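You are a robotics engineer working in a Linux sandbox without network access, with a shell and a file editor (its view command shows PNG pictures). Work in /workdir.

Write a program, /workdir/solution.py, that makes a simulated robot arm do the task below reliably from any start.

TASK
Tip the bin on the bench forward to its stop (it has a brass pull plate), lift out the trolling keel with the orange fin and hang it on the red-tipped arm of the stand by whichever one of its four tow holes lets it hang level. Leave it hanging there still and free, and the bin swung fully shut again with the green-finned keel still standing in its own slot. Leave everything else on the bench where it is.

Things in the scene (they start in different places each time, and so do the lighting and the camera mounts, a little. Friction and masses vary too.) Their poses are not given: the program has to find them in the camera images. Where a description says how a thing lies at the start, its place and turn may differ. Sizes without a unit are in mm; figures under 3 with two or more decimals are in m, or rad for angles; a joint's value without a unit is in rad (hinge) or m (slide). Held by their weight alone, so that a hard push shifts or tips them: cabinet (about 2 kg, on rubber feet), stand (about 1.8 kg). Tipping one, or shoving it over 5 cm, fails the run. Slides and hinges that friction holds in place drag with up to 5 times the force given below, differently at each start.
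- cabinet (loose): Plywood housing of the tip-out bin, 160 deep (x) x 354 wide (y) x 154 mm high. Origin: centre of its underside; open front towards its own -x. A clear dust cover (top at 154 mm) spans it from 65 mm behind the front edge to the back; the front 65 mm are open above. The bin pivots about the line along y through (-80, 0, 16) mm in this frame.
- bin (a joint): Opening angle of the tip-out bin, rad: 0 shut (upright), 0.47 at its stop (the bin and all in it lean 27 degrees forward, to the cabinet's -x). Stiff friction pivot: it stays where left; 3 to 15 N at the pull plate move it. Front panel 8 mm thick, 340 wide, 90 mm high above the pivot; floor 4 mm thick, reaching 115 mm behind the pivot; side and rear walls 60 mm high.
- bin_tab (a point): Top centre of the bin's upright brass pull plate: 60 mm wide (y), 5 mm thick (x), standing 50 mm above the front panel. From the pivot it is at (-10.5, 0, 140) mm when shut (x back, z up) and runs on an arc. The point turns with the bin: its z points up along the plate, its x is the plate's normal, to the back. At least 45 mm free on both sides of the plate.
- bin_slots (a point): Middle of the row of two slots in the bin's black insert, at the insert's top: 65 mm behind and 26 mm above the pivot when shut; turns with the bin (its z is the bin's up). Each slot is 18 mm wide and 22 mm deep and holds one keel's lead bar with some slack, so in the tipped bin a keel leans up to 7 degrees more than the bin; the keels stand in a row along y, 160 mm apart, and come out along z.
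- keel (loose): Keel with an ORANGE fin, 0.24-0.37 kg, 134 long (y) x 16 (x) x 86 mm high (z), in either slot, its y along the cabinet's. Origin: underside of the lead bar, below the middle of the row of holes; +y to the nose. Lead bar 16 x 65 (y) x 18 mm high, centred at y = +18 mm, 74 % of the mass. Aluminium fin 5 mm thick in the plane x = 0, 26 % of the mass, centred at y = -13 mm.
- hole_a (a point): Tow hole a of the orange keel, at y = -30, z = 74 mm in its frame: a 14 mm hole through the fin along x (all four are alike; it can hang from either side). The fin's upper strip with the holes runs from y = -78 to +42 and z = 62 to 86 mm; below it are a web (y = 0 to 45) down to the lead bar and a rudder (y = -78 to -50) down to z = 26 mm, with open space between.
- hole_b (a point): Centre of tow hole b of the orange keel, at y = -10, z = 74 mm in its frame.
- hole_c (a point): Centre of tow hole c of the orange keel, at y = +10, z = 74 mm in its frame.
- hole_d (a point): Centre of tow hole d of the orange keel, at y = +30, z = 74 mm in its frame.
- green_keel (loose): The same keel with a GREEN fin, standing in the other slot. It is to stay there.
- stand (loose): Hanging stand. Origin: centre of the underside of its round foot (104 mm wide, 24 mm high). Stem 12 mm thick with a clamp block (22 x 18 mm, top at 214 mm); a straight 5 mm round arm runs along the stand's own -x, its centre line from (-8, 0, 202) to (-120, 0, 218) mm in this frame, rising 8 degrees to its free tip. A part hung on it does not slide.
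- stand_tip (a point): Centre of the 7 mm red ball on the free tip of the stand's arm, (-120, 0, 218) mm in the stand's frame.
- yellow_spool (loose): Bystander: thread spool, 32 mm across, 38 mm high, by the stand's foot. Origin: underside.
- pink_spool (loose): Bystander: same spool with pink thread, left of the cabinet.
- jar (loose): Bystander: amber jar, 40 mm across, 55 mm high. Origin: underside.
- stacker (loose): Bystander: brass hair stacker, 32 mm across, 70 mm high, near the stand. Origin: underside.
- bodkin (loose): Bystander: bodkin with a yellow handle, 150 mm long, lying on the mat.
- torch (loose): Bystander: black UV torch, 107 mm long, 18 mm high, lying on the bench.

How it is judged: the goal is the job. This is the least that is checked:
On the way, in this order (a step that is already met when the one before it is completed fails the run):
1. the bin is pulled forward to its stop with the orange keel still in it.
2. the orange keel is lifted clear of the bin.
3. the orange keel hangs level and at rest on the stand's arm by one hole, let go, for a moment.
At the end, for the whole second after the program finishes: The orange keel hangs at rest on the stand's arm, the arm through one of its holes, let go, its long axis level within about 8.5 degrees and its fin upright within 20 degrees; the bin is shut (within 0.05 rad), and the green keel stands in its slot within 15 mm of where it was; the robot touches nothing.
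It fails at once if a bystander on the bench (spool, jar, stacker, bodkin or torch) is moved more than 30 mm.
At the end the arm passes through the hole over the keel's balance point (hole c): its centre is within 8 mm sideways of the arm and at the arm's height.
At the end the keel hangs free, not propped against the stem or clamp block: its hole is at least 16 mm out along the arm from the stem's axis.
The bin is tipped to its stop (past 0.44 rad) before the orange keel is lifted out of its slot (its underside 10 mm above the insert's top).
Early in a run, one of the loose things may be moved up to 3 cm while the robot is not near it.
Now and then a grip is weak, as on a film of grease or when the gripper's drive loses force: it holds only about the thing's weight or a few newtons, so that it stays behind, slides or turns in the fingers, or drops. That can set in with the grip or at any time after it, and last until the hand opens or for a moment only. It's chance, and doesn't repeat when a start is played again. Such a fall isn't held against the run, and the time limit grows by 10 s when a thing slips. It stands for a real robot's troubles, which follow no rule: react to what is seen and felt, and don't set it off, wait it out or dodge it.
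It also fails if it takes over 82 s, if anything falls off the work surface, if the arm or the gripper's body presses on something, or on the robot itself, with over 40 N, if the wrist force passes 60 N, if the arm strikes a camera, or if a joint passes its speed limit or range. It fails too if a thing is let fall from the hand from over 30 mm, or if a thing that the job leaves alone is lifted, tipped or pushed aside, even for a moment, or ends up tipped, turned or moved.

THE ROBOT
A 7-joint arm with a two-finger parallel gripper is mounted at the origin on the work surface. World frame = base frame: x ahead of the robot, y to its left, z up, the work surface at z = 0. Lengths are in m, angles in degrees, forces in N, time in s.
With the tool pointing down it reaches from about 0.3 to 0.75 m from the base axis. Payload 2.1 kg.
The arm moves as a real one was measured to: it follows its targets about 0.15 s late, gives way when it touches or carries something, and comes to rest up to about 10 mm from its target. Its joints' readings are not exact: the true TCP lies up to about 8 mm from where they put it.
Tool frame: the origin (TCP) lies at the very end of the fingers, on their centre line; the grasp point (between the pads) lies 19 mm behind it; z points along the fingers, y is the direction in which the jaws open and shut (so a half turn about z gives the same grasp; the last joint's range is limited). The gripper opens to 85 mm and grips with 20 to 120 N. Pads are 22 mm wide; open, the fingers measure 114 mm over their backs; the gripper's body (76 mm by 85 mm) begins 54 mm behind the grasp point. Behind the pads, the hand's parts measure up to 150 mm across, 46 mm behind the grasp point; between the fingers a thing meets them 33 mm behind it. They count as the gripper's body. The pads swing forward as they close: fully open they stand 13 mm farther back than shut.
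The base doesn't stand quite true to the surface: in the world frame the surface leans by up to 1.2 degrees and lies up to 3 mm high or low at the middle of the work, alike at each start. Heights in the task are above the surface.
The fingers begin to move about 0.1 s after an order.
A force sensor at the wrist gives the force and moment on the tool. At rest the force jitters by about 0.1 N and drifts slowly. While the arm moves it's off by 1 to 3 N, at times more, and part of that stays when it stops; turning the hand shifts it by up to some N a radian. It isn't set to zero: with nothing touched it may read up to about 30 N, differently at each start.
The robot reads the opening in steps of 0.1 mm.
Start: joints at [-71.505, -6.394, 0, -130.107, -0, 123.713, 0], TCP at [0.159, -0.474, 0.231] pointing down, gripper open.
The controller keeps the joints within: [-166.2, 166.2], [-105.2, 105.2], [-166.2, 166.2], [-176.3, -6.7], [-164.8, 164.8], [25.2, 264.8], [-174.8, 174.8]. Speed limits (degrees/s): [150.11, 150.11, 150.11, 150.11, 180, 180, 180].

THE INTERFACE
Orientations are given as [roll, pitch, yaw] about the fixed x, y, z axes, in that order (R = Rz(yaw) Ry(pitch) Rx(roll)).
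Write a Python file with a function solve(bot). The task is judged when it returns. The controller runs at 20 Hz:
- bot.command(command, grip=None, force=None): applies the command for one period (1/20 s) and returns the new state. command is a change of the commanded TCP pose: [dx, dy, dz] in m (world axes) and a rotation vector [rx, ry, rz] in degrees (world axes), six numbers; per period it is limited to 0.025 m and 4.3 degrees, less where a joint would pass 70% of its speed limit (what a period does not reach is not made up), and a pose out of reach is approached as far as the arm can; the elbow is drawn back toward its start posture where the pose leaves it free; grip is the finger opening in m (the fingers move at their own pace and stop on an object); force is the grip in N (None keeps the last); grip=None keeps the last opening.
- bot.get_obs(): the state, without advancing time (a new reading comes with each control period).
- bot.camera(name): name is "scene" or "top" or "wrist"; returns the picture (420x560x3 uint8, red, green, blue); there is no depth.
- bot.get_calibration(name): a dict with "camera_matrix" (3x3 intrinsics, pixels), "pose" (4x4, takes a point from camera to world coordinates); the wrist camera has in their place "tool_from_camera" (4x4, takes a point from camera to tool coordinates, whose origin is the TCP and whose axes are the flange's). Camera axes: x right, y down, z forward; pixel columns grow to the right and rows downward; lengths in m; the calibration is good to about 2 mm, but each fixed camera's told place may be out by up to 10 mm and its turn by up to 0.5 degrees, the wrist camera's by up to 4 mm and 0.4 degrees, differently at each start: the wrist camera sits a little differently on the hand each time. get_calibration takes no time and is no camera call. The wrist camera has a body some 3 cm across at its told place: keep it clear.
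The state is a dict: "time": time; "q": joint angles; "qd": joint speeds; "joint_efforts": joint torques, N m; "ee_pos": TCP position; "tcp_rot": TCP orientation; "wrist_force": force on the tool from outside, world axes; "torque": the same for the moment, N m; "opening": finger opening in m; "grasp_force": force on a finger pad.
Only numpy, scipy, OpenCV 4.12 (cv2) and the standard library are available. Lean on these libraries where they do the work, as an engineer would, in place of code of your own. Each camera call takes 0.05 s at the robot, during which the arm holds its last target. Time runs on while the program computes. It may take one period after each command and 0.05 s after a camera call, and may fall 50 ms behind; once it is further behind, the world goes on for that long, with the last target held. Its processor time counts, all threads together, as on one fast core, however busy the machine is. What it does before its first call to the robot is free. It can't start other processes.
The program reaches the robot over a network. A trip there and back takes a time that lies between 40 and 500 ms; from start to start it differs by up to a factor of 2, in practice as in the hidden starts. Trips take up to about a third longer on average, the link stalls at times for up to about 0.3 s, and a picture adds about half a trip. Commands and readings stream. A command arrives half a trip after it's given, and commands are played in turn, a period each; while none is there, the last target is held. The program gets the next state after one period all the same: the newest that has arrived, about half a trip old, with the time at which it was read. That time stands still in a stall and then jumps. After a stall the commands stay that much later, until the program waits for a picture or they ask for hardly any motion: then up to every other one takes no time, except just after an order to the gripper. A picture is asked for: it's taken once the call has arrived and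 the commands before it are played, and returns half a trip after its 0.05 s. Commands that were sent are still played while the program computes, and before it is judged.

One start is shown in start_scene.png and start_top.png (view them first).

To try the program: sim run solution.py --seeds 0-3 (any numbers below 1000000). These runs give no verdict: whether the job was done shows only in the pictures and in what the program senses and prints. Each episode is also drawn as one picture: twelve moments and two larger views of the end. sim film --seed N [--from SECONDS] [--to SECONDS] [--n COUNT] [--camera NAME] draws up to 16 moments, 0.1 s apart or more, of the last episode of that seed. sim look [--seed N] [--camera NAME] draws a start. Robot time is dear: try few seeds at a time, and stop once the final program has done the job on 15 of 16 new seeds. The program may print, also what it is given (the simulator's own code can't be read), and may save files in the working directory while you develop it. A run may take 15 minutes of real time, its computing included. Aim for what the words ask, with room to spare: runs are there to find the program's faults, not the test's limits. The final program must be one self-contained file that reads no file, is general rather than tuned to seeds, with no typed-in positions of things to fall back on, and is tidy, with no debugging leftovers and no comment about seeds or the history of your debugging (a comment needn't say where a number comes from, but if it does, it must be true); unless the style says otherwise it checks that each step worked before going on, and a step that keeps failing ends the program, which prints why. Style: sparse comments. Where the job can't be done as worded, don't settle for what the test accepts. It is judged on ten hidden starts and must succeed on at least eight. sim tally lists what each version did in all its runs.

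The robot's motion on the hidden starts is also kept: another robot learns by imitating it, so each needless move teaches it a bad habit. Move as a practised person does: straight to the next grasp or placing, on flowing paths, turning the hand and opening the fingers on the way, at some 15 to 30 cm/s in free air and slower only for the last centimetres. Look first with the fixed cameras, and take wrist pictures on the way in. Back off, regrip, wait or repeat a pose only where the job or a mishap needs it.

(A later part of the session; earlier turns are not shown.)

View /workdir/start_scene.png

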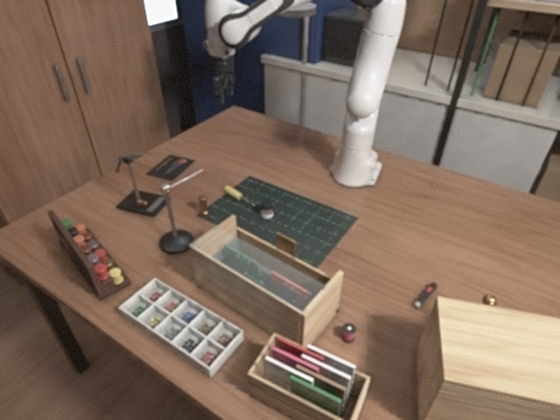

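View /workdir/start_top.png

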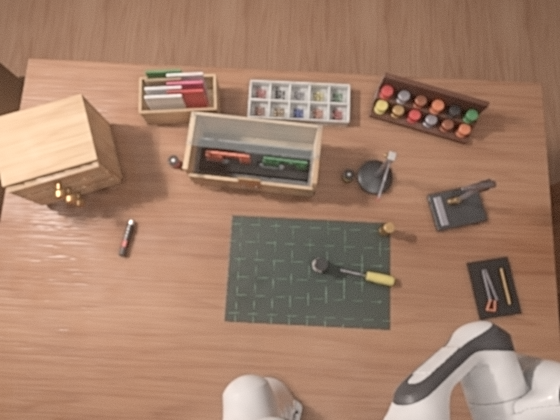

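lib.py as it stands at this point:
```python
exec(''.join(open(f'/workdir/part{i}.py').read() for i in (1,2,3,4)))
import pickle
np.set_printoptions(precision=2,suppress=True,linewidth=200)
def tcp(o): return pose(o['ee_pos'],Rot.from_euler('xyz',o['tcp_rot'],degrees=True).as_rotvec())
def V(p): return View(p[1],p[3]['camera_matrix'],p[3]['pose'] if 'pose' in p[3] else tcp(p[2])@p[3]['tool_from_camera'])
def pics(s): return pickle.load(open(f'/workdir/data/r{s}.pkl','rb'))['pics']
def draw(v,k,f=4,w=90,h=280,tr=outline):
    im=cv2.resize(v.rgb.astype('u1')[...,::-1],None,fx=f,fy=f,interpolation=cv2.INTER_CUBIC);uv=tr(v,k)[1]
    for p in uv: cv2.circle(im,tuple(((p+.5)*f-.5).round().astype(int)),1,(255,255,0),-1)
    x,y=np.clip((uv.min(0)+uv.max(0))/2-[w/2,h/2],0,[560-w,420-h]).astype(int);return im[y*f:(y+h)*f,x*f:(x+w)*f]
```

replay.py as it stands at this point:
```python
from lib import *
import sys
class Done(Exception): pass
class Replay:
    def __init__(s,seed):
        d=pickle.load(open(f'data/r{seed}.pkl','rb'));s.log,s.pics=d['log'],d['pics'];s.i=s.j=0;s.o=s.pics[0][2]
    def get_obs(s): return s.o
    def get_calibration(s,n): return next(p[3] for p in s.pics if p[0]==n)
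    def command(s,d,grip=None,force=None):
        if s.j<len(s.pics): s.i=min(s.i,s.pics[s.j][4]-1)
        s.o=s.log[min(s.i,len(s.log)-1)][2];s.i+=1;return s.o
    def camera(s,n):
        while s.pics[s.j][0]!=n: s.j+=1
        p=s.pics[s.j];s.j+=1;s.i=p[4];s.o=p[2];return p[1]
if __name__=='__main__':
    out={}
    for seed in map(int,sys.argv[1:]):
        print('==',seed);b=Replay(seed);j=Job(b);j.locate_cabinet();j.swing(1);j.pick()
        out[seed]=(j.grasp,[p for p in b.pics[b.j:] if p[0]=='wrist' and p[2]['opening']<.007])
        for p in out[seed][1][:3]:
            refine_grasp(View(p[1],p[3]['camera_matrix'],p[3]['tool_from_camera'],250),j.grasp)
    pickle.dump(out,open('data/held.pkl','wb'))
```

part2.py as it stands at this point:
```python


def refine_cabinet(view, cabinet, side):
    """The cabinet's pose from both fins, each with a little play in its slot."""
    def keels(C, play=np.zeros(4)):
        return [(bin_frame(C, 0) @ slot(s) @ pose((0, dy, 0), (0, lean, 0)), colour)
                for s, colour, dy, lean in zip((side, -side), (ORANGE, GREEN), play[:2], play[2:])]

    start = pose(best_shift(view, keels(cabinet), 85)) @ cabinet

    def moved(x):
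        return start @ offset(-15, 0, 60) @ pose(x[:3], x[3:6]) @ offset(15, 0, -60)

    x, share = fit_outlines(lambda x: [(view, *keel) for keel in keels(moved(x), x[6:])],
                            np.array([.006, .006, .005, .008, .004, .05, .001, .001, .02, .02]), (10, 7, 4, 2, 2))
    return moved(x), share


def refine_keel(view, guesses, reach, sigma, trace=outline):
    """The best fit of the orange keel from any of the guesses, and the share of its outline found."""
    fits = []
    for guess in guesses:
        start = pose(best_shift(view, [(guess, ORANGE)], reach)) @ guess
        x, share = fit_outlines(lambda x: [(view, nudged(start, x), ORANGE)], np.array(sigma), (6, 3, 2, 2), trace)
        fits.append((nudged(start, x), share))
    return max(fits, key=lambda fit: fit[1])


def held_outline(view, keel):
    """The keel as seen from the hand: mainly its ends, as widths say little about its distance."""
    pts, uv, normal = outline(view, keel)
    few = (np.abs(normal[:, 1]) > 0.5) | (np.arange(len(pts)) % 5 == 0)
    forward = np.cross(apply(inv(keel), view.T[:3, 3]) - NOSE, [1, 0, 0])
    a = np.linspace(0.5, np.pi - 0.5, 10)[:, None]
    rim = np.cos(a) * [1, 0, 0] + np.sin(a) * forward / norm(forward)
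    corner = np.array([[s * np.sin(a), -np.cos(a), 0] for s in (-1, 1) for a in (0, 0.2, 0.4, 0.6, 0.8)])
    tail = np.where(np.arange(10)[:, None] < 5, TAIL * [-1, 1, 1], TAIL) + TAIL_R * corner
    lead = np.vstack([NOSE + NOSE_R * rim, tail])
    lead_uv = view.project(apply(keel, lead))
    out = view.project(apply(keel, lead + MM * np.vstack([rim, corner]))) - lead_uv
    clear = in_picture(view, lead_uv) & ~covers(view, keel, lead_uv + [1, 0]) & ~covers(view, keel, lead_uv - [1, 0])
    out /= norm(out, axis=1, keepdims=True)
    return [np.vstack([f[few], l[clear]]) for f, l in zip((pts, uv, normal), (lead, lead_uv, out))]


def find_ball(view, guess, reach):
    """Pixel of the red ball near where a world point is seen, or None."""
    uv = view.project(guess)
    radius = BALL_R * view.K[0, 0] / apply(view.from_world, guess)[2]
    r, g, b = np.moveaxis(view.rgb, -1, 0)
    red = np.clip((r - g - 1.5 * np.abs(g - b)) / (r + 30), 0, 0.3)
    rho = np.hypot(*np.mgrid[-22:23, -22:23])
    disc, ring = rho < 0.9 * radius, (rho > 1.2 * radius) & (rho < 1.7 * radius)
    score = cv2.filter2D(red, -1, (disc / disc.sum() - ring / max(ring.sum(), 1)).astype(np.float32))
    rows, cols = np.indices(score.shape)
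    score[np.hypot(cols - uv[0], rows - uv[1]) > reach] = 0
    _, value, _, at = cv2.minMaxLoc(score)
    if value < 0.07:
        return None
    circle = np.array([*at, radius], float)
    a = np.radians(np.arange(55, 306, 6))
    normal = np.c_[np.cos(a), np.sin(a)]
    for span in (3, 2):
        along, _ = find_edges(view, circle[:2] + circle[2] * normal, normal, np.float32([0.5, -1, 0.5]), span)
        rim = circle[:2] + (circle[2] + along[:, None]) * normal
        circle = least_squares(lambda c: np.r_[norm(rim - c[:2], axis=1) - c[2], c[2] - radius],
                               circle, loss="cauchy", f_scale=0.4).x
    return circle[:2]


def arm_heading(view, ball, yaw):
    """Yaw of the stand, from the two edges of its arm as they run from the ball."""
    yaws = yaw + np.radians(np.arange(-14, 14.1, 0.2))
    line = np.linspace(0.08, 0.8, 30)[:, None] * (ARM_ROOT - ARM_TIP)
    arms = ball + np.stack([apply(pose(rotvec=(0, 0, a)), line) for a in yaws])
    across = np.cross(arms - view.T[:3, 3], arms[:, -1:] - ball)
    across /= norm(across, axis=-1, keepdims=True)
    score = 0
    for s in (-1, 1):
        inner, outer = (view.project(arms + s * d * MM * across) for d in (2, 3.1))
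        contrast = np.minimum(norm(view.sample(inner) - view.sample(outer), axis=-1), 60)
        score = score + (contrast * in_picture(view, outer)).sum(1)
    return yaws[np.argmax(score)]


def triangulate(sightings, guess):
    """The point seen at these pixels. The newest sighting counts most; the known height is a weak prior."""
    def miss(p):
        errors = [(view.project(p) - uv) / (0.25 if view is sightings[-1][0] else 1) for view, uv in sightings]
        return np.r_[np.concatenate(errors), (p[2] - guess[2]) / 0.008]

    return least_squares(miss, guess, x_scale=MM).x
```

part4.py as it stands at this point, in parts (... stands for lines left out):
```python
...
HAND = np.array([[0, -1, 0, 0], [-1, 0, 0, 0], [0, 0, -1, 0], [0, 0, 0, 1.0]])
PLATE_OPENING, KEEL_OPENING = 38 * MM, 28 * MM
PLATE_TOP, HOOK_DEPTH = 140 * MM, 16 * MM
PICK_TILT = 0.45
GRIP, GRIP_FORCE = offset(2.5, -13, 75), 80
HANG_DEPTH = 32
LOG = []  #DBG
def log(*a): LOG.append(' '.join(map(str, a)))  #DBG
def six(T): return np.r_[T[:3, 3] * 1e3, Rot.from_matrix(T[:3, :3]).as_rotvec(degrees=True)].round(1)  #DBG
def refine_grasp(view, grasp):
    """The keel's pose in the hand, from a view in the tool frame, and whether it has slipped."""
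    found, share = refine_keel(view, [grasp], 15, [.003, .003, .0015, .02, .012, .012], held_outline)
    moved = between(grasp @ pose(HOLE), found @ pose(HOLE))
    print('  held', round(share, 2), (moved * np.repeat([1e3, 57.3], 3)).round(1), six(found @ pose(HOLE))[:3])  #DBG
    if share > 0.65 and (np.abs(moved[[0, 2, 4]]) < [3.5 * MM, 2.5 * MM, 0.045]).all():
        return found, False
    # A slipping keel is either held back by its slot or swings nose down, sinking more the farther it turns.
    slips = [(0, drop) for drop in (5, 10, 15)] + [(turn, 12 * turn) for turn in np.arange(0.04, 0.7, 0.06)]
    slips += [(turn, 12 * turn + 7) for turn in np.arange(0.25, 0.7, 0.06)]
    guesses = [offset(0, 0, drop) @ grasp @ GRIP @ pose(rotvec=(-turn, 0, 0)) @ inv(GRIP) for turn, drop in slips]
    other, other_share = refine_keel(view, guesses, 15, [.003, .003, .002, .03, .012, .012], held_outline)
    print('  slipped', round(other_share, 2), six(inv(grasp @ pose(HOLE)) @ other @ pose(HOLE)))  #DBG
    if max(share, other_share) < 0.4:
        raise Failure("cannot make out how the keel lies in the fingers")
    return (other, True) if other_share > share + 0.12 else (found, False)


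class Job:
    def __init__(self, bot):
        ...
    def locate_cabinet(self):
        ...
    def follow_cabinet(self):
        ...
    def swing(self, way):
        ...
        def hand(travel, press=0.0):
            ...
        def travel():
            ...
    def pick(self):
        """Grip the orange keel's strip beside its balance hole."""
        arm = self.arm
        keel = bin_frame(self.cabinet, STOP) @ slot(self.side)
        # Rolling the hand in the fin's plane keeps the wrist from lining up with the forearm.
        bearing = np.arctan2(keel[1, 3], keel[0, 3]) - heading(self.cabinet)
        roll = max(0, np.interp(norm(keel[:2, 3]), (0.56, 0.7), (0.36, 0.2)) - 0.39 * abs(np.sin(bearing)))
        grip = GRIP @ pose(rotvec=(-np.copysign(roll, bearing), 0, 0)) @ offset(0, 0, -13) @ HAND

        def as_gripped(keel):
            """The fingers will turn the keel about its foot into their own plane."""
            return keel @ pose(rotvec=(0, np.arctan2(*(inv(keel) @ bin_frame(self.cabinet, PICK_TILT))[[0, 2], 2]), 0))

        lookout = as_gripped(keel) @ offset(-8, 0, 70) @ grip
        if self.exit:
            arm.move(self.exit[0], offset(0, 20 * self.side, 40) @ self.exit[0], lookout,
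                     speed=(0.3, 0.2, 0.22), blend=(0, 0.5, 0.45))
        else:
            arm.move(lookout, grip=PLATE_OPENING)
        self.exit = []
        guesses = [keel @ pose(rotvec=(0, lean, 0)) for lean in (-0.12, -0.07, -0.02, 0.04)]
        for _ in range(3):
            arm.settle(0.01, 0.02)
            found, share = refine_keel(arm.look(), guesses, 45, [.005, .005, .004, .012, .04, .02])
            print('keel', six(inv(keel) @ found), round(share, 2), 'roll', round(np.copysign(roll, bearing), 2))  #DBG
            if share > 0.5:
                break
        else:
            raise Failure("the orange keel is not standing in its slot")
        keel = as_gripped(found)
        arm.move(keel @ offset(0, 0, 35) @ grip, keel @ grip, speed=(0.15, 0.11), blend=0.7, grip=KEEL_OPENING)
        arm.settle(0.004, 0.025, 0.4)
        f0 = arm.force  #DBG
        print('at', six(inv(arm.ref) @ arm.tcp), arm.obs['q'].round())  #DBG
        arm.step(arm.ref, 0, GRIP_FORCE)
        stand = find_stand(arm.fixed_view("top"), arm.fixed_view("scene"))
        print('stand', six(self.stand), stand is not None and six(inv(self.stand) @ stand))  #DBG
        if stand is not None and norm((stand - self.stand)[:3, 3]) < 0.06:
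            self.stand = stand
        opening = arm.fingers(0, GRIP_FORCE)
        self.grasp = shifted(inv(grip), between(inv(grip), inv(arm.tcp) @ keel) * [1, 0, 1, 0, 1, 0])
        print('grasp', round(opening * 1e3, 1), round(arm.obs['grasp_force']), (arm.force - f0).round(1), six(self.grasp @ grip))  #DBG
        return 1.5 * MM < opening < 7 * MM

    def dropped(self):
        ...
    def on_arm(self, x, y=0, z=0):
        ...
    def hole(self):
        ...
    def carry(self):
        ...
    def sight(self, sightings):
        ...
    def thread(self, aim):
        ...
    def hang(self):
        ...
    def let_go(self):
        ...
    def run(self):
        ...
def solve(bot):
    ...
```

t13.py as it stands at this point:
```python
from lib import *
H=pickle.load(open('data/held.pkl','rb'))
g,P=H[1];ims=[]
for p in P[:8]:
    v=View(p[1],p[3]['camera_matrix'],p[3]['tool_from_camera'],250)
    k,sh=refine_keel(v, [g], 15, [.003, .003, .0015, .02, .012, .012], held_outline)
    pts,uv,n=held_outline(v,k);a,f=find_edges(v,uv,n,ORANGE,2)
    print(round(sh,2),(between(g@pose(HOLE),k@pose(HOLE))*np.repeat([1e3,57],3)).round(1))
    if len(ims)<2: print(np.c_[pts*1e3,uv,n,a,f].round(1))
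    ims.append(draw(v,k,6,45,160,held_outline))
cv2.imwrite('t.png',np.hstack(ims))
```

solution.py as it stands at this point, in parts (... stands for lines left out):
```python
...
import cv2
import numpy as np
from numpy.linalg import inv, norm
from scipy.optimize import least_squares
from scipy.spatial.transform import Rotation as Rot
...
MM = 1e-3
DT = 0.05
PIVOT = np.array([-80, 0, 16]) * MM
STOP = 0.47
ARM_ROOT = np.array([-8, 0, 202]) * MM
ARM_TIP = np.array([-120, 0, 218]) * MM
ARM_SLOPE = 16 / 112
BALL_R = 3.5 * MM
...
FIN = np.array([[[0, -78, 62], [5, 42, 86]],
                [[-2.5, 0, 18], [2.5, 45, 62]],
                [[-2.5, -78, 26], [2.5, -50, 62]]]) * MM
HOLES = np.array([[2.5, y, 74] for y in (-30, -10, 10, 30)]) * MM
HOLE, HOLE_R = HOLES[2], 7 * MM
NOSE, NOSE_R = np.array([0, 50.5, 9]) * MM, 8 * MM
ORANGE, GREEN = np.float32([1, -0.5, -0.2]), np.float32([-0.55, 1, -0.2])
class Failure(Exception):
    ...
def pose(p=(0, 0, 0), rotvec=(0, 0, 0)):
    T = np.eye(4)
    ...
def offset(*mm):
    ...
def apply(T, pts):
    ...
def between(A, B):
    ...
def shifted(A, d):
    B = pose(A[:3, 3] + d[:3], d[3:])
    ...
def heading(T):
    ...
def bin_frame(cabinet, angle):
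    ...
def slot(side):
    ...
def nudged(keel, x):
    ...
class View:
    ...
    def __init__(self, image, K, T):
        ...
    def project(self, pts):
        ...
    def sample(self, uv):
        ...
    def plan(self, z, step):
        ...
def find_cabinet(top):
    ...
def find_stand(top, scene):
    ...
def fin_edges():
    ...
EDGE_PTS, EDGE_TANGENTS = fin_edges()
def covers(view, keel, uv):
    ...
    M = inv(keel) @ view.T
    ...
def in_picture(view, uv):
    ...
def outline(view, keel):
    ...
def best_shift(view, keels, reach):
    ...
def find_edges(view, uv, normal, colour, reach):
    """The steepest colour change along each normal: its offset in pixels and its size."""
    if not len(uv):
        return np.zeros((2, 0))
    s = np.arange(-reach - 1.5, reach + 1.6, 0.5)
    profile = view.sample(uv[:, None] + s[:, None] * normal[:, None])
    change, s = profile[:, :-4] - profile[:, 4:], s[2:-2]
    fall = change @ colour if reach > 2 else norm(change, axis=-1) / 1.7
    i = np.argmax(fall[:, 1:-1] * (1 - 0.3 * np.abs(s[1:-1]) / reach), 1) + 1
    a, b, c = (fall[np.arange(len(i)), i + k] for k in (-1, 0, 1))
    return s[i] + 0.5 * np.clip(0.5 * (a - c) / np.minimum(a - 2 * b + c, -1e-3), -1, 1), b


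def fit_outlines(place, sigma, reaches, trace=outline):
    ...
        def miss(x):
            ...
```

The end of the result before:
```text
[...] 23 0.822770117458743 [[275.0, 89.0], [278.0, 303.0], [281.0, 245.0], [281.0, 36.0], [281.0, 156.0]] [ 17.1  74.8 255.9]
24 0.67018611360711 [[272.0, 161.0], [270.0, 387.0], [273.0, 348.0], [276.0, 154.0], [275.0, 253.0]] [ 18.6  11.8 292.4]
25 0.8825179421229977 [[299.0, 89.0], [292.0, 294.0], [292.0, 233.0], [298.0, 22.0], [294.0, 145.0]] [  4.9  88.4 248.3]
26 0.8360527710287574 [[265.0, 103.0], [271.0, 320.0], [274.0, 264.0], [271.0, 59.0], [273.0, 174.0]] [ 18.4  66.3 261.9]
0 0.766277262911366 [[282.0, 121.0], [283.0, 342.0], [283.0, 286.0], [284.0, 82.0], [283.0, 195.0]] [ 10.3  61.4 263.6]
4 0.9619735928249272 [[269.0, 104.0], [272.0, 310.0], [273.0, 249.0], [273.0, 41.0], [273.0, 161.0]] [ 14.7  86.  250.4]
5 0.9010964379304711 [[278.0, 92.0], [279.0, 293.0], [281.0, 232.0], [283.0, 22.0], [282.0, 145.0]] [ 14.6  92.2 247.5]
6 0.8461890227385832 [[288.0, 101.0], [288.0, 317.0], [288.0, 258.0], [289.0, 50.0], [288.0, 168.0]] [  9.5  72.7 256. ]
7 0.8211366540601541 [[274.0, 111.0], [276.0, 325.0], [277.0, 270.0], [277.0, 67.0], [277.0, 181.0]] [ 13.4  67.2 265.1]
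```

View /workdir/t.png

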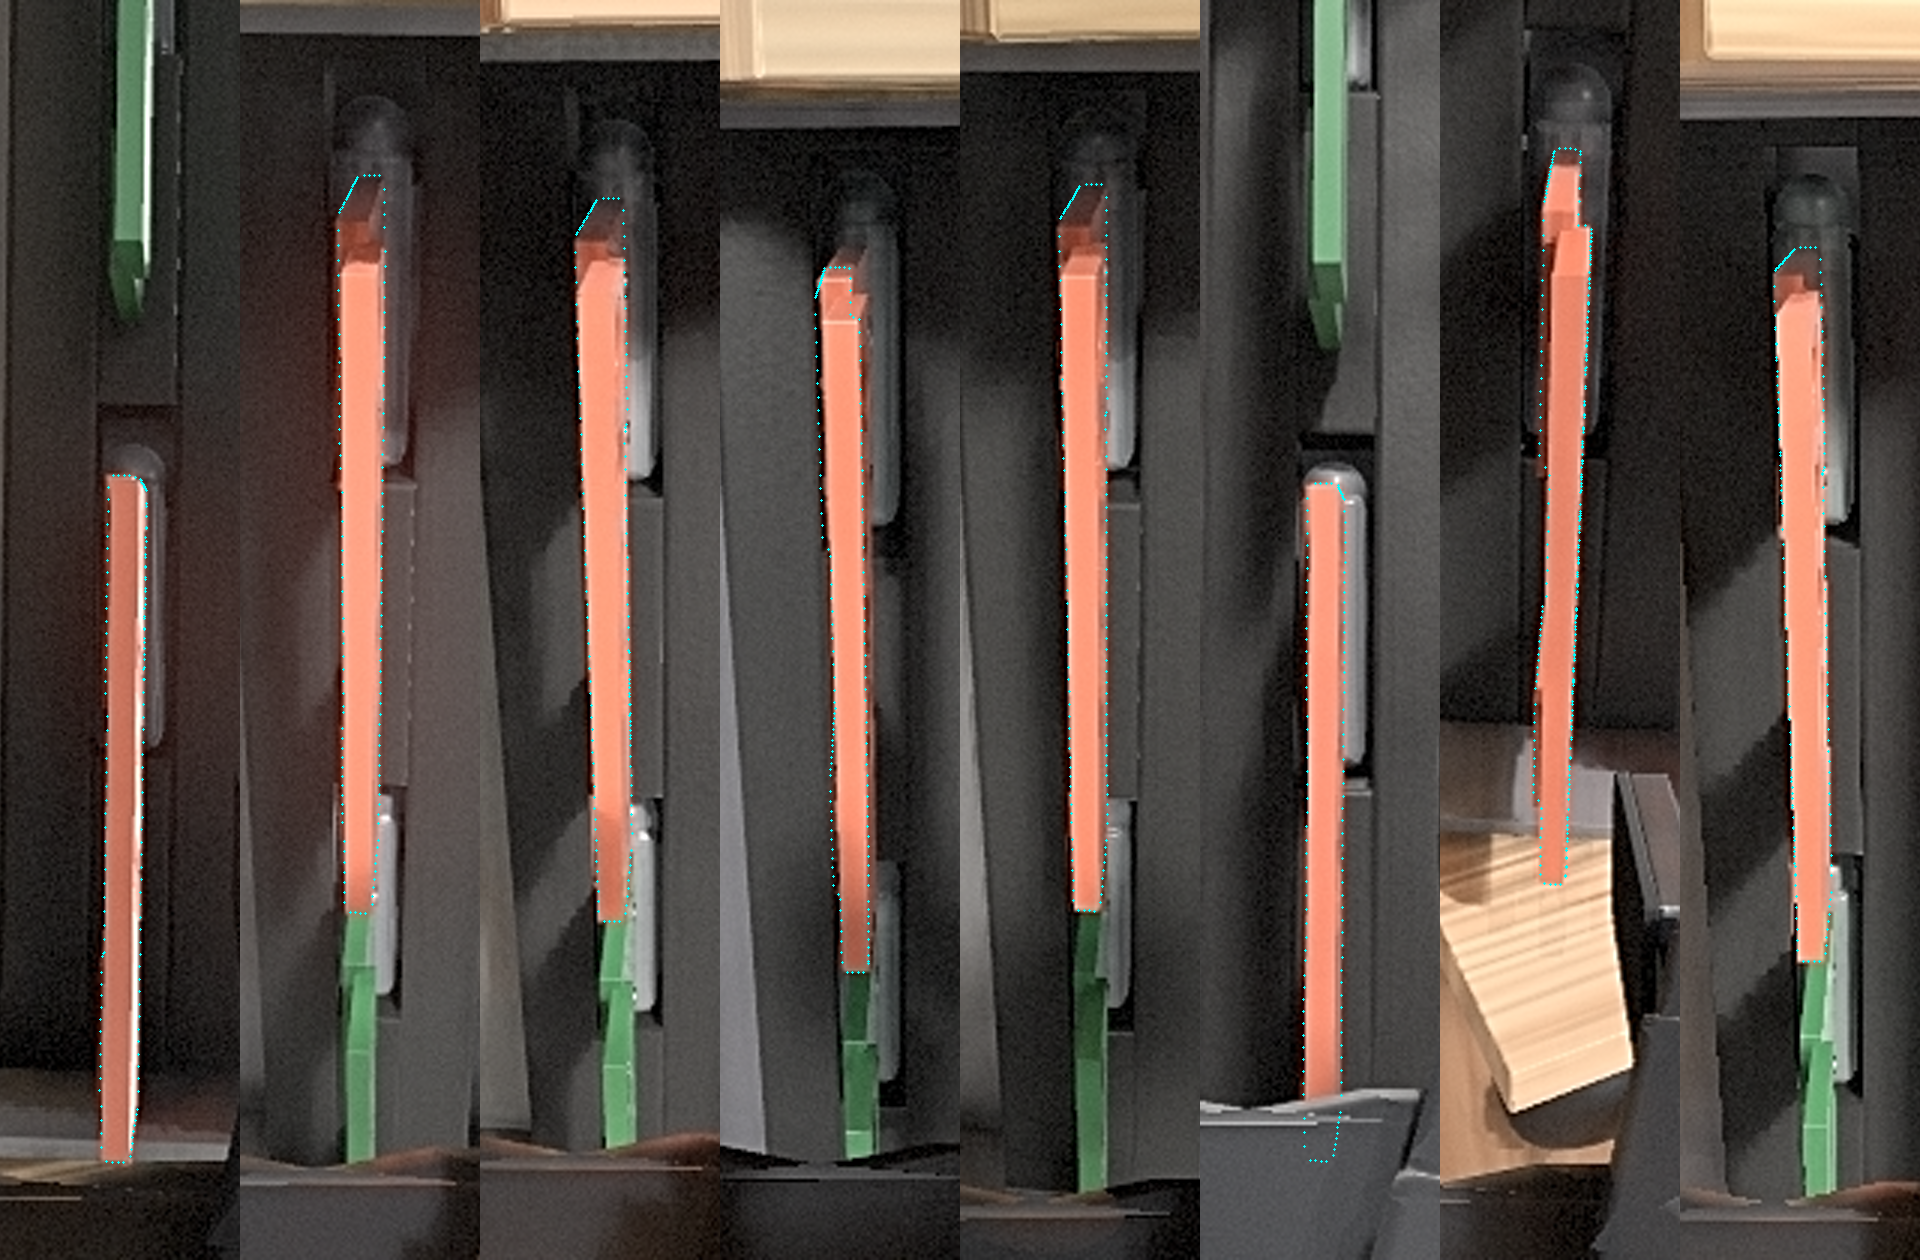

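```bash
cd /workdir && cat > t15.py <<'E'
import lib
from lib import *
D=pickle.load(open('data/pre.pkl','rb'))
def t0(rgb,c): return np.clip(rgb@c,0,70)
def t1(rgb,c): return np.clip(rgb@c,0,45)*1.5
def t2(rgb,c): return np.clip(rgb@c*230/(rgb.max(-1)+50),0,60)
for s,(im,K,T,keel,k0,side) in D.items():
    v=View(im,K,T,360);print(s,six(inv(keel)@k0@pose(HOLE)@offset(0,0,0))[2]-74)
    for tn in (t0,t1,t2):
        lib.tone=tn;o=''
        for tr in(outline,held_outline):
            R=[refine_keel(v,[keel@pose(rotvec=(0,l,0))],45,[.005,.005,.004,.012,.04,.02],tr) for l in(-.12,-.07,-.02,.04)]
            o+=' | '+' '.join(f"{sh:.2f}:{six(inv(keel)@k@pose(HOLE))[2]-74:5.1f}/{six(inv(keel)@k)[4]:4.1f}" for k,sh in R)
        print('   ',tn.__name__,o)
E
python3 t15.py
```

```text
1 -1.4000000000000057
    t0  | 0.98: -5.4/-2.0 0.99: -5.1/-2.0 0.99: -5.1/-2.0 0.99: -4.8/-2.1 | 0.85: -1.5/-1.3 0.85: -1.1/-1.1 0.88: -0.4/-0.8 0.74: -0.3/-0.7
    t1  | 0.98: -5.2/-2.0 0.99: -4.9/-2.0 1.00: -4.5/-2.0 0.99: -5.0/-2.0 | 0.85: -2.9/-1.5 0.80: -1.8/-1.2 0.70: -1.0/-0.9 0.73: -0.7/-0.7
    t2  | 0.99: -5.6/-2.5 0.99: -4.3/-2.1 1.00: -4.4/-2.2 0.99: -4.2/-2.1 | 0.83: -2.9/-1.9 0.77: -1.9/-1.1 0.75: -1.2/-1.0 0.60: -0.6/-0.6
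20 2.5999999999999943
    t0  | 0.84:  2.1/-2.3 0.86:  2.3/-2.3 0.87:  2.6/-2.1 0.74:  0.8/ 0.6 | 0.76:  2.3/-2.2 0.92:  2.6/-1.6 0.92:  2.8/-1.6 0.42:  0.5/ 1.5
    t1  | 0.82:  2.2/-2.3 0.85:  2.2/-2.3 0.77:  2.7/-2.3 0.58:  2.0/ 0.5 | 0.81:  2.4/-2.0 0.84:  2.4/-1.7 0.33: -1.5/-1.1 0.28:  0.6/ 1.1
    t2  | 0.86:  2.6/-2.4 0.86:  2.5/-2.4 0.85:  2.5/-2.3 0.53:  1.3/ 1.3 | 0.71:  2.4/-2.2 0.81:  2.5/-1.9 0.42: -1.1/-0.1 0.35: -1.4/ 1.1
21 0.9000000000000057
    t0  | 0.86:  1.0/-1.9 0.88:  0.9/-1.9 0.89:  0.9/-1.9 0.51:  0.0/ 3.3 | 0.91:  1.1/-2.1 0.92:  1.1/-2.0 0.93:  1.2/-2.0 0.41: -0.6/ 2.6
    t1  | 0.88:  0.9/-1.9 0.88:  1.0/-1.9 0.88:  1.0/-1.9 0.55: -0.2/ 3.4 | 0.90:  1.2/-2.1 0.90:  1.1/-2.0 0.91:  1.1/-2.0 0.49: -0.2/ 3.0
    t2  | 0.87:  0.9/-1.9 0.88:  1.0/-1.9 0.89:  1.0/-1.9 0.53:  0.1/ 3.5 | 0.91:  1.1/-2.0 0.91:  1.2/-2.0 0.90:  1.3/-2.0 0.35: -0.4/ 3.6
22 -2.299999999999997
    t0  | 0.59:  1.3/-0.7 0.63:  1.6/-1.0 0.68:  1.9/-1.1 0.72: -2.3/ 1.2 | 0.77:  3.1/-1.7 0.78:  3.1/-1.5 0.72:  3.0/-1.4 0.54: -0.7/ 1.3
    t1  | 0.56:  0.8/-0.5 0.52:  0.6/-0.3 0.58:  1.4/-0.6 0.74: -2.2/ 0.9 | 0.83:  3.0/-1.8 0.80:  3.3/-1.7 0.70:  3.2/-1.6 0.55: -2.1/ 0.8
    t2  | 0.69:  2.5/-2.0 0.70:  2.5/-1.9 0.63:  1.1/-0.3 0.55:  1.0/-0.2 | 0.84:  2.8/-1.9 0.81:  3.0/-1.8 0.64:  2.2/-0.8 0.44: -0.3/ 1.2
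23 1.5999999999999943
    t0  | 0.81:  1.4/-2.1 0.80:  1.3/-2.1 0.82:  1.6/-2.0 0.59:  0.1/ 1.7 | 0.71:  1.6/-2.1 0.71:  1.1/-1.8 0.69:  1.1/-1.7 0.49: -2.2/ 2.2
    t1  | 0.79:  1.4/-2.1 0.79:  1.4/-2.1 0.79:  1.4/-2.0 0.54:  0.3/ 1.9 | 0.70:  1.6/-2.1 0.74:  0.9/-1.7 0.75:  1.0/-1.6 0.43: -2.4/ 2.5
    t2  | 0.81:  1.3/-2.1 0.78:  1.2/-2.1 0.80:  1.4/-2.1 0.45:  4.3/ 2.4 | 0.77:  1.6/-2.2 0.67:  1.4/-2.0 0.75:  1.2/-1.6 0.41: -2.0/ 2.6
24 -5.099999999999994
    t0  | 0.83: -4.4/-1.9 0.72: -2.6/-0.8 0.81: -3.6/-1.5 0.76: -3.5/-1.5 | 0.76: -2.0/-1.6 0.80: -1.0/-1.2 0.76: -1.2/-1.3 0.76: -0.7/-1.1
    t1  | 0.75: -2.4/-1.4 0.78: -2.0/-1.3 0.80: -3.8/-1.6 0.70: -1.4/ 0.3 | 0.77: -0.5/-1.0 0.82: -0.3/-1.2 0.71:  0.0/-1.2 0.52:  2.7/ 0.8
    t2  | 0.76: -2.2/-1.4 0.66: -0.6/-0.9 0.67: -1.5/-1.1 0.62: -1.1/ 0.8 | 0.78: -0.6/-1.2 0.81: -0.4/-1.0 0.69: -0.3/-1.3 0.54:  0.9/ 1.4
25 -3.0999999999999943
    t0  | 0.85: -3.2/-1.9 0.81: -2.8/-1.8 0.84: -2.8/-1.6 0.88: -3.1/-1.5 | 0.75: -3.4/-2.0 0.75: -3.3/-1.8 0.73: -3.3/-1.5 0.75: -3.2/-1.4
    t1  | 0.69: -0.2/-2.5 0.74: -2.1/-2.0 0.87: -3.4/-1.5 0.89: -3.2/-1.5 | 0.44: -3.4/-5.1 0.69: -3.4/-1.9 0.76: -3.2/-1.6 0.77: -3.1/-1.5
    t2  | 0.56:  0.6/-4.8 0.78: -2.3/-1.9 0.80: -1.0/-1.5 0.62: -1.2/-1.2 | 0.35: -1.6/-4.9 0.63: -3.3/-1.9 0.70: -3.2/-1.6 0.45: -4.2/-0.1
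26 1.7999999999999972
    t0  | 0.82:  1.8/-1.5 0.83:  1.8/-1.5 0.84:  1.8/-1.5 0.75:  2.0/-0.5 | 0.80:  2.0/-1.7 0.79:  2.0/-1.6 0.74:  2.0/-1.3 0.40: -1.6/ 1.7
    t1  | 0.82:  1.8/-1.5 0.81:  1.8/-1.5 0.82:  1.8/-1.5 0.55:  1.0/ 3.4 | 0.77:  2.0/-1.6 0.79:  2.0/-1.6 0.77:  2.0/-1.4 0.38: -2.3/ 3.3
    t2  | 0.82:  1.6/-1.5 0.82:  1.7/-1.5 0.82:  1.7/-1.5 0.47:  1.2/ 3.5 | 0.36:  1.3/-3.2 0.79:  2.0/-1.6 0.77:  1.9/-1.5 0.37: -3.4/ 3.0
0 2.200000000000003
    t0  | 0.75:  2.1/-1.2 0.77:  2.1/-1.2 0.77:  2.2/-1.1 0.60:  1.5/-0.8 | 0.51:  2.6/-1.2 0.63:  3.5/-1.4 0.56:  2.6/-0.9 0.49: -1.8/ 0.5
    t1  | 0.71:  1.9/-1.4 0.71:  2.1/-1.3 0.72:  2.4/-1.0 0.70:  2.1/-0.8 | 0.54:  2.8/-2.4 0.63:  3.3/-1.4 0.54:  2.5/-0.8 0.48: -2.0/ 0.5
    t2  | 0.71:  2.1/-1.4 0.72:  2.0/-1.3 0.71:  2.1/-1.2 0.61:  1.7/-0.3 | 0.64:  2.9/-2.1 0.59:  2.9/-2.2 0.58:  3.6/-1.2 0.45: -1.6/ 0.4
4 1.2000000000000028
    t0  | 0.87: -1.0/-1.9 0.96:  1.3/-1.6 0.96:  1.2/-1.6 0.96:  1.3/-1.5 | 0.99:  1.4/-1.7 0.98:  1.7/-1.6 0.98:  1.7/-1.6 0.96:  1.7/-1.4
    t1  | 0.95:  1.4/-1.8 0.96:  1.5/-1.8 0.96:  1.5/-1.7 0.74:  1.2/ 0.3 | 0.59: -2.7/-2.8 0.98:  1.6/-1.6 0.99:  1.7/-1.5 0.53: -3.2/-0.3
    t2  | 0.97:  1.6/-1.9 0.96:  1.5/-1.8 0.96:  1.6/-1.8 0.73:  1.3/-0.1 | 0.51: -3.2/-3.0 0.98:  1.8/-1.7 0.98:  1.7/-1.5 0.44: -3.3/ 1.0
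5 -1.7000000000000028
    t0  | 0.90: -1.7/-2.4 0.90: -1.4/-2.4 0.77: -0.5/-2.6 0.90: -1.7/-2.3 | 0.87: -1.7/-2.2 0.89: -1.7/-2.1 0.81: -1.8/-1.9 0.65: -1.9/-1.2
    t1  | 0.87: -1.9/-2.7 0.89: -1.6/-2.4 0.87: -0.7/-2.3 0.90: -0.4/-2.2 | 0.88: -1.7/-2.4 0.84: -1.6/-2.1 0.75: -1.4/-1.9 0.62: -1.6/-1.7
    t2  | 0.87: -1.9/-2.7 0.90: -1.5/-2.4 0.92: -1.6/-2.3 0.91: -0.6/-2.2 | 0.76: -1.6/-2.6 0.84: -1.6/-2.2 0.77: -1.8/-2.1 0.73: -1.8/-1.7
6 0.20000000000000284
    t0  | 0.80:  0.3/-1.3 0.80:  0.4/-1.4 0.83: -0.1/-1.2 0.85:  0.2/-1.3 | 0.79:  1.9/-1.9 0.79:  1.9/-1.8 0.84:  1.8/-1.8 0.49: -2.0/-0.1
    t1  | 0.87:  1.4/-1.7 0.84:  1.3/-1.6 0.85:  0.1/-1.3 0.81:  0.1/-1.1 | 0.72:  1.8/-2.0 0.87:  1.8/-1.8 0.82:  1.8/-1.7 0.59: -3.7/ 0.4
    t2  | 0.87:  1.8/-2.3 0.85:  1.8/-2.0 0.86:  0.1/-1.3 0.61:  1.0/-0.6 | 0.83:  1.9/-2.0 0.77:  1.9/-1.9 0.86:  1.9/-1.7 0.43:  0.4/-0.2
7 1.5
    t0  | 0.82:  1.5/-1.7 0.77:  1.4/-1.5 0.78:  1.4/-1.5 0.78:  1.4/-1.6 | 0.91:  1.7/-1.8 0.91:  1.7/-1.7 0.91:  1.8/-1.6 0.83:  1.6/-1.2
    t1  | 0.84:  1.5/-1.8 0.84:  1.5/-1.7 0.73:  1.5/-1.6 0.74:  1.4/-1.2 | 0.91:  1.7/-1.9 0.93:  1.7/-1.7 0.91:  1.7/-1.6 0.71:  1.4/-0.6
    t2  | 0.80:  1.6/-2.1 0.77:  1.5/-1.8 0.85:  1.6/-1.8 0.56:  1.5/-0.5 | 0.93:  1.4/-1.8 0.91:  1.7/-1.7 0.92:  1.8/-1.7 0.67:  1.5/-0.8
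```

```bash
cd /workdir && python3 - <<'E'
p=open('part2.py').read()
a=p.index('def refine_keel');b=p.index('def held_outline');c=p.index('def find_ball')
rk,ho=p[a:b],p[b:c]
ho=ho.replace('def held_outline','def end_outline').replace('The keel as seen from the hand: mainly its ends, as widths say little about its distance.','The outline of fin and lead bar from above: mainly the ends, as widths say little about distance.')
rk=rk.replace(', trace=outline):','):').replace('(6, 3, 2, 2), trace)','(6, 3, 2, 2), end_outline)')
open('part2.py','w').write(p[:a]+ho+rk+p[c:])
p=open('part1.py').read().replace('last_row=415','last_row=355');open('part1.py','w').write(p)
p=open('part4.py').read().replace(', held_outline)',')')
p=p.replace('''        roll = max(0, np.interp(norm(keel[:2, 3]), (0.56, 0.7), (0.36, 0.2)) - 0.39 * abs(np.sin(bearing)))
        grip = GRIP @ pose(rotvec=(-np.copysign(roll, bearing), 0, 0))''','''        roll = max(0, np.interp(norm(keel[:2, 3]), (0.56, 0.7), (0.36, 0.2)) - 0.39 * abs(np.sin(bearing)))
        roll = np.copysign(roll, bearing)
        grip = GRIP @ pose(rotvec=(-roll, 0, 0))''').replace("round(np.copysign(roll, bearing), 2)","round(roll, 2)")
p=p.replace("offset(-8, 0, 70) @ grip","offset(-8, min(0, 70 * roll - 8), 70) @ grip").replace("(-0.12, -0.07, -0.02, 0.04)","(-0.11, -0.07, -0.035, 0)")
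open('part4.py','w').write(p)
E
python3 replay.py 0 1 4 5 6 7 20 22 23 24 26 | grep -e held -e slipp -e == -e ^keel -e ^cab
cat > t16.py <<'E'
from lib import *
W=[p for p in pics(21) if p[0]=='wrist' and p[2]['opening']<.007]
print([(round(p[2]['time'],1),p[2]['opening']) for p in W])
cv2.imwrite('t.png',np.hstack([cv2.resize(p[1][20:300,240:320,::-1],None,fx=5,fy=5,interpolation=cv2.INTER_CUBIC) for p in W]))
E
python3 t16.py
```

View /workdir/t.png

```text
== 0
cab [614.5 181.2   7.8  -0.1  -0.1  -6.3] 1 [ 5.1 -4.2  7.8 -0.1 -0.2 -0.3] 0.67
keel [-3.9  1.6  2.2  0.2 -0.8  0.3] 0.63 roll 0.05
  held 0.77 [-0.4 -1.9 -0.4 -0.5 -0.6  0. ] [-23.6  -1.9 -12.2]
  held 0.75 [-0.4 -1.8  0.1 -0.2 -0.7 -0.3] [-23.6  -1.8 -11.7]
== 1
cab [600.8 107.3   6.3  -0.4  -0.2  12.6] -1 [ 16.7 -17.9   6.3  -0.4  -0.2   0.6] 0.68
keel [-2.5  1.1 -0.5  0.  -0.7  0.1] 0.87 roll -0.26
  held 0.94 [-0.5  2.   0.2  0.  -0.3 -0.1] [-22.4   2.   -6.4]
  held 0.94 [-0.5  1.9  0.3 -0.  -0.3  0.1] [-22.4   1.9  -6.3]
== 4
cab [668.6 121.8   2.8  -0.3  -0.2   3.5] -1 [20.3 -2.9  2.8 -0.3 -0.2  0.5] 0.58
keel [-2.   2.7  1.7  0.1 -1.5  0. ] 0.98 roll 0.25
  held 0.92 [-0.1 -0.2  0.   0.   0.   0.2] [-22.9  -0.2 -17.5]
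  held 0.89 [-0.1 -0.2  0.1 -0.  -0.1  0.1] [-22.9  -0.2 -17.4]
== 5
cab [562.5 220.    4.   -0.5  -0.2   9.6] -1 [14.1  8.1  4.  -0.5 -0.2  0.6] 0.73
keel [ 0.1  1.4 -1.8  0.2 -2.1  0.1] 0.89 roll 0.31
  held 0.82 [ 0.3 -1.4  0.3  0.2 -0.2  0.2] [-20.3  -1.4 -19.8]
  held 0.9 [ 0.3 -1.6  0.5  0.  -0.3  0.1] [-20.3  -1.6 -19.6]
== 6
cab [595.   89.3   9.   -0.3  -0.1  -2.6] 1 [14.  -1.2  9.  -0.3 -0.1 -2.6] 0.65
keel [-1.5  6.4  1.8  0.1 -1.8  0.1] 0.83 roll 0.18
  held 0.85 [-0.3 -1.9 -0.  -0.2 -0.2 -0.4] [-23.1  -1.9 -19.1]
  held 0.87 [-0.1 -1.8  0.1 -0.2 -0.3 -0.3] [-22.9  -1.8 -19. ]
== 7
cab [684.9 206.4   8.3  -0.   -0.2  -6.2] -1 [12.5  7.3  8.3 -0.  -0.2 -0.2] 0.78
keel [-2.4  2.9  1.1  0.1 -1.8  0.1] 0.92 roll 0.11
  held 0.9 [-0.1  1.1 -0.4  0.1 -0.3  0.1] [-20.5   1.1 -17.1]
  held 0.89 [-0.2  1.3  1.7 -0.1 -0.3  0.4] [-20.6   1.3 -14.9]
== 20
cab [616.3  49.1   6.4  -0.5  -0.1   1.9] 1 [12.3  2.2  6.4 -0.6 -0.1 -1.1] 0.7
keel [-1.4  5.1  2.7  0.2 -1.6 -0.5] 0.92 roll 0.23
  held 0.77 [-0.7 -0.7  1.  -0.   0.2 -0.2] [-21.9  -0.7 -16.9]
  held 0.8 [-1.2 -0.9 -0.1  0.   0.8 -0.4] [-22.4  -0.9 -18. ]
== 22
cab [603.5 181.6   4.6  -0.3  -0.2   4.7] 1 [14.1  7.8  4.6 -0.3 -0.1 -1.3] 0.73
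keel [-2.4  4.7  2.6  0.3 -1.5  0.1] 0.78 roll 0.14
  held 0.86 [ 1.1 -0.8  0.8  0.3 -0.5 -0. ] [-27.7  -0.8 -18.5]
  held 0.91 [ 0.9 -0.9 -0.3  0.3 -0.3 -0.1] [-27.8  -0.9 -19.5]
  held 0.85 [ 1.1 -0.7  1.6  0.3 -0.6  0.1] [-27.7  -0.7 -17.7]
== 23
cab [562.9  78.    8.2  -0.5  -0.2  -3.6] 1 [12.2  3.8  8.2 -0.5 -0.2 -0.6] 0.72
keel [-2.1  6.1  1.7  0.2 -1.8 -0.1] 0.76 roll 0.21
  held 0.88 [-0.2 -0.8 -0.3 -0.  -0.3  0.2] [-21.1  -0.8 -18.2]
  held 0.7 [-0.1 -0.6  1.  -0.3 -0.6  0.6] [-21.   -0.6 -16.9]
== 24
cab [622.8  65.4   4.3   0.1  -0.1   1.2] -1 [ 17.8 -10.1   4.3   0.1  -0.1   1.2] 0.68
keel [-2.6  2.8 -1.4  0.2 -1.5  0.4] 0.81 roll -0.3
  held 0.82 [-1.   2.9  0.3  0.1 -1.2  0.3] [-23.3   2.9  -8.5]
  held 0.82 [-0.9  2.9  0.3  0.  -1.1  0.2] [-23.3   2.9  -8.6]
  held 0.85 [-0.9  2.9  0.3  0.1 -0.9  0.2] [-23.3   2.9  -8.6]
== 26
cab [671.9 150.    9.5  -0.2  -0.2   5.7] 1 [21.8 -9.8  9.5 -0.2 -0.1 -0.3] 0.68
keel [-4.9  6.1  2.   0.3 -1.6  0.3] 0.78 roll 0.12
  held 0.79 [ 0.1  0.2 -0.3 -0.2 -0.2  0.5] [-23.6   0.2 -14.5]
  held 0.81 [ 0.2  0.4  0.   0.4 -0.2  0.2] [-23.6   0.4 -14.2]
[(18.5, 0.0031920000000000004), (19.4, 0.0031920000000000004), (20.8, 0.0031920000000000004)]
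```

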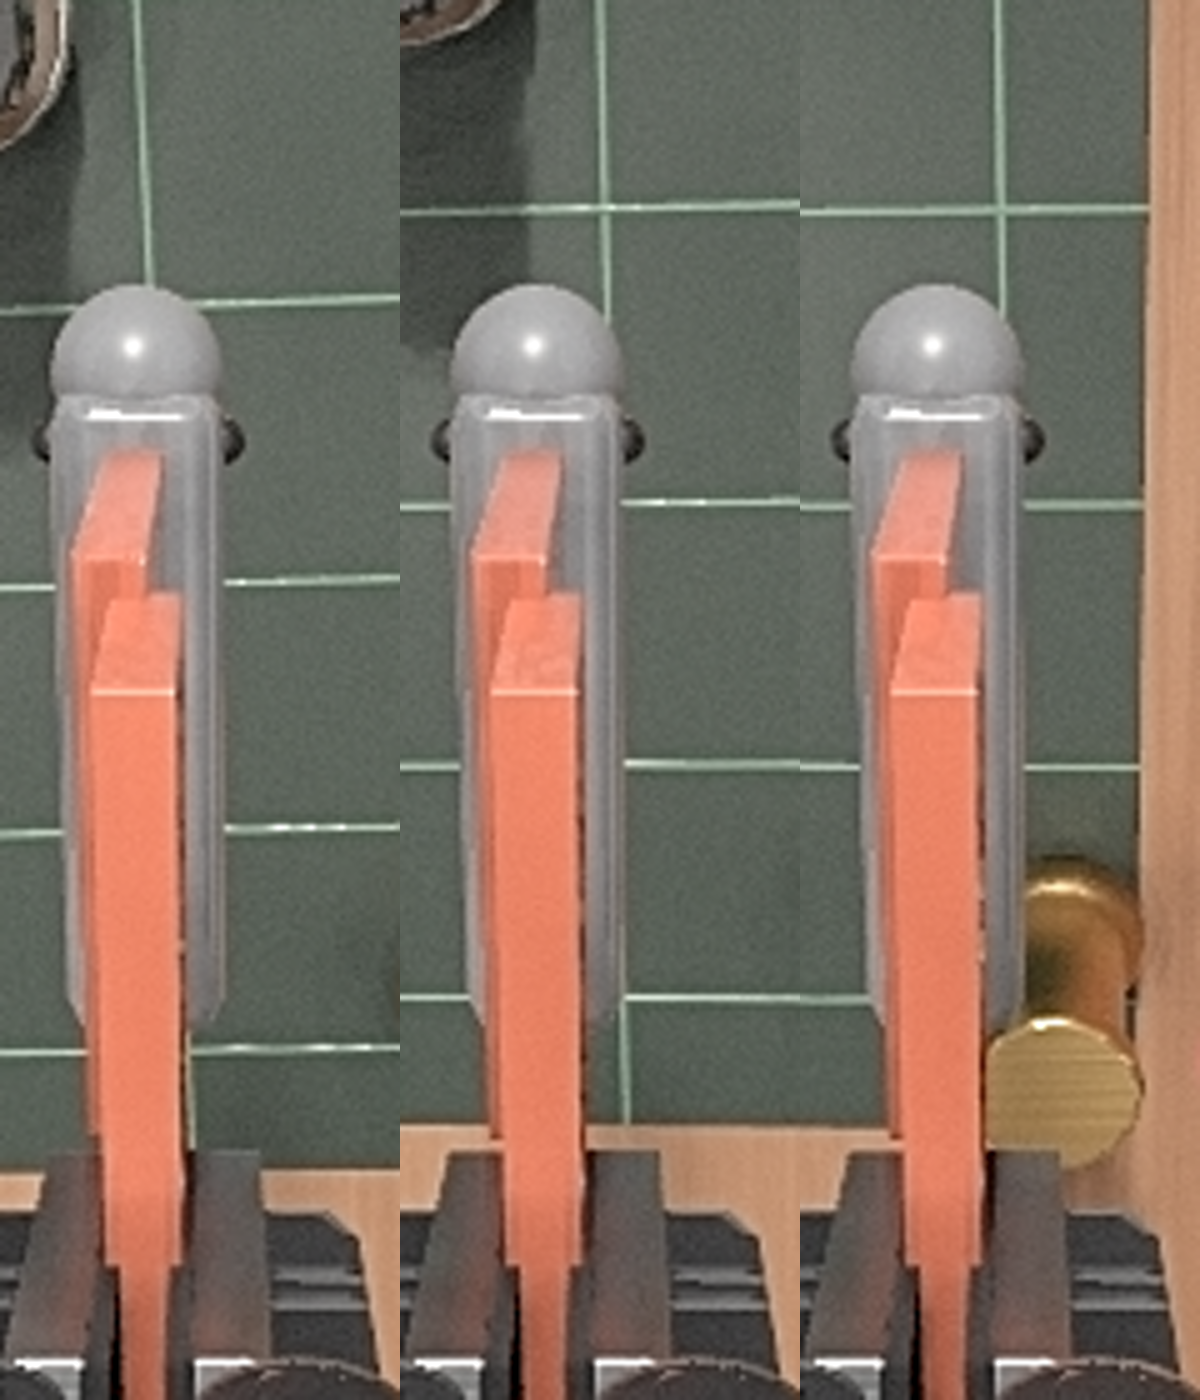

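```bash
cd /workdir && python3 - <<'E'
p=open('part1.py').read()
old=p[p.index("    s = np.arange(-reach - 1.5"):p.index("    i = np.argmax(fall[:, 1:-1]")]
p=p.replace(old,'''    s = np.arange(-reach - 3.5, reach + 3.6, 0.5)
    profile = view.sample(uv[:, None] + s[:, None] * normal[:, None])
    inner, outer, s = profile[:, 4:-8], profile[:, 8:-4], s[6:-6]
    contrast = norm(inner - outer, axis=-1) / 1.7
    fall = tone(inner, colour) - tone(outer, colour) if reach > 2 else contrast
    # A thin line in the background has no contrast over a wider span.
    contrast = np.minimum(contrast, norm(profile[:, :-12] - profile[:, 12:], axis=-1))
    fall = np.where(np.reshape(grey, (-1, 1)), contrast * np.clip(2 - tone(inner, colour) / 18, 0, 1), fall)
''')
open('part1.py','w').write(p)
E
cat > t17.py <<'E'
from replay import *
import io,contextlib,lib
out={}
for seed in (0,1,4,5,6,7,20,21,22,23,24,25,26):
    with contextlib.redirect_stdout(io.StringIO()):
        b=Replay(seed);j=Job(b);j.locate_cabinet();j.swing(1);j.pick()
        if seed in(21,25): j.pick()
    out[seed]=(j.grasp,[p for p in b.pics[b.j:] if p[0]=='wrist' and p[2]['opening']<.007])
pickle.dump(out,open('data/held.pkl','wb'))
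E
python3 t17.py
cat > t18.py <<'E'
from lib import *
H=pickle.load(open('data/held.pkl','rb'))
for s,(g,P) in H.items():
    print('==',s)
    for p in P[:4]:
        refine_grasp(View(p[1],p[3]['camera_matrix'],p[3]['tool_from_camera'],250),g)
E
python3 t18.py
```

```text
== 0
  held 0.76 [-0.3 -1.9 -0.4 -0.6 -0.7  0. ] [-23.6  -1.9 -12.1]
  held 0.72 [-0.2 -1.8  0.1 -0.2 -0.8 -0.4] [-23.6  -1.8 -11.6]
== 1
  held 0.94 [-0.6  2.   0.3  0.  -0.4 -0.2] [-22.2   2.   -4.3]
  held 0.91 [-0.6  2.   0.3  0.  -0.4 -0.1] [-22.2   2.   -4.3]
== 4
  held 0.92 [-0.1 -0.2 -0.   0.  -0.   0.2] [-22.9  -0.2 -17.5]
  held 0.89 [-0.  -0.2  0.1 -0.  -0.1  0.1] [-22.9  -0.2 -17.5]
== 5
  held 0.78 [ 0.4 -1.5  0.5  0.1 -0.2  0.2] [-20.3  -1.5 -19.8]
  held 0.91 [ 0.4 -1.6  0.6  0.1 -0.3  0. ] [-20.3  -1.6 -19.7]
== 6
  held 0.93 [-0.2 -1.9  0.3 -0.2 -0.3 -0.3] [-23.   -1.9 -18.8]
  held 0.87 [-0.1 -1.8  0.  -0.1 -0.3 -0.3] [-22.9  -1.8 -19. ]
== 7
  held 0.89 [-0.6  0.6 -0.6 -0.1  0.2 -0.3] [-21.    0.6 -17.2]
  held 0.89 [-0.2  1.3  1.7 -0.1 -0.3  0.4] [-20.6   1.3 -14.9]
== 20
  held 0.88 [-0.5 -0.8  0.1 -0.2  0.1 -0.2] [-21.7  -0.8 -17.7]
  held 0.75 [-0.6 -0.8 -0.2 -0.1  0.2 -0.3] [-21.8  -0.8 -18. ]
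== 21
  held 0.73 [ 2.3 -0.2 -0.4  0.7  0.8 -0.1] [-17.7  -0.2 -19.8]
  held 0.38 [ 1.8 -0.2 -0.   0.4  0.3  0.1] [-18.2  -0.2 -19.5]
  slipped 0.89 [ 0.1 -2.4 -7.6 -1.8 -0.3 -0.1]
  held 0.62 [ 2.7 -0.2  0.3  0.3  0.4  0.3] [-17.3  -0.2 -19.2]
  slipped 0.85 [ 0.5  1.3 -3.3 -4.7 -0.4  0.2]
== 22
  held 0.86 [ 0.9 -0.8  0.1  0.3 -0.6 -0.1] [-27.8  -0.8 -18.4]
  held 0.9 [ 0.8 -0.9 -0.9  0.3 -0.5 -0.1] [-27.9  -0.9 -19.3]
  held 0.83 [ 0.9 -0.7  0.7 -0.2 -0.6  0.4] [-27.8  -0.7 -17.8]
  held 0.85 [ 0.9 -0.8 -0.3  0.2 -0.6  0.1] [-27.8  -0.8 -18.7]
== 23
  held 0.92 [-0.2 -0.9 -0.6 -0.1 -0.3  0.2] [-21.1  -0.9 -18.6]
  held 0.68 [-0.1 -0.6  1.  -0.3 -0.6  0.6] [-21.   -0.6 -16.9]
== 24
  held 0.82 [-1.   2.9  0.3  0.1 -1.3  0.3] [-23.3   2.9  -8.5]
  held 0.82 [-0.9  2.9  0.3  0.  -1.1  0.2] [-23.3   2.9  -8.6]
  held 0.85 [-0.9  2.9  0.3  0.1 -0.9  0.2] [-23.3   2.9  -8.6]
  held 0.73 [-1.   2.9  0.3 -0.  -1.3  0.3] [-23.3   2.9  -8.6]
== 25
  held 0.98 [ 1.1  2.   0.7 -0.4 -1.  -0.2] [-19.9   2.  -21.1]
  held 0.84 [ 1.   1.9  0.6 -0.3 -0.9 -0.4] [-20.    1.9 -21.2]
== 26
  held 0.59 [-0.2  0.  -0.7 -0.1 -0.9  0.1] [-23.6   0.  -13.1]
  slipped 0.77 [-0.2 -0.2 -2.   1.3 -0.2  0.1]
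  held 0.64 [-0.2  0.5 -0.3  0.2 -1.1  0.3] [-23.5   0.5 -12.7]
  slipped 0.81 [-0.6 -0.3 -2.2  1.5 -0.1 -0.4]
```

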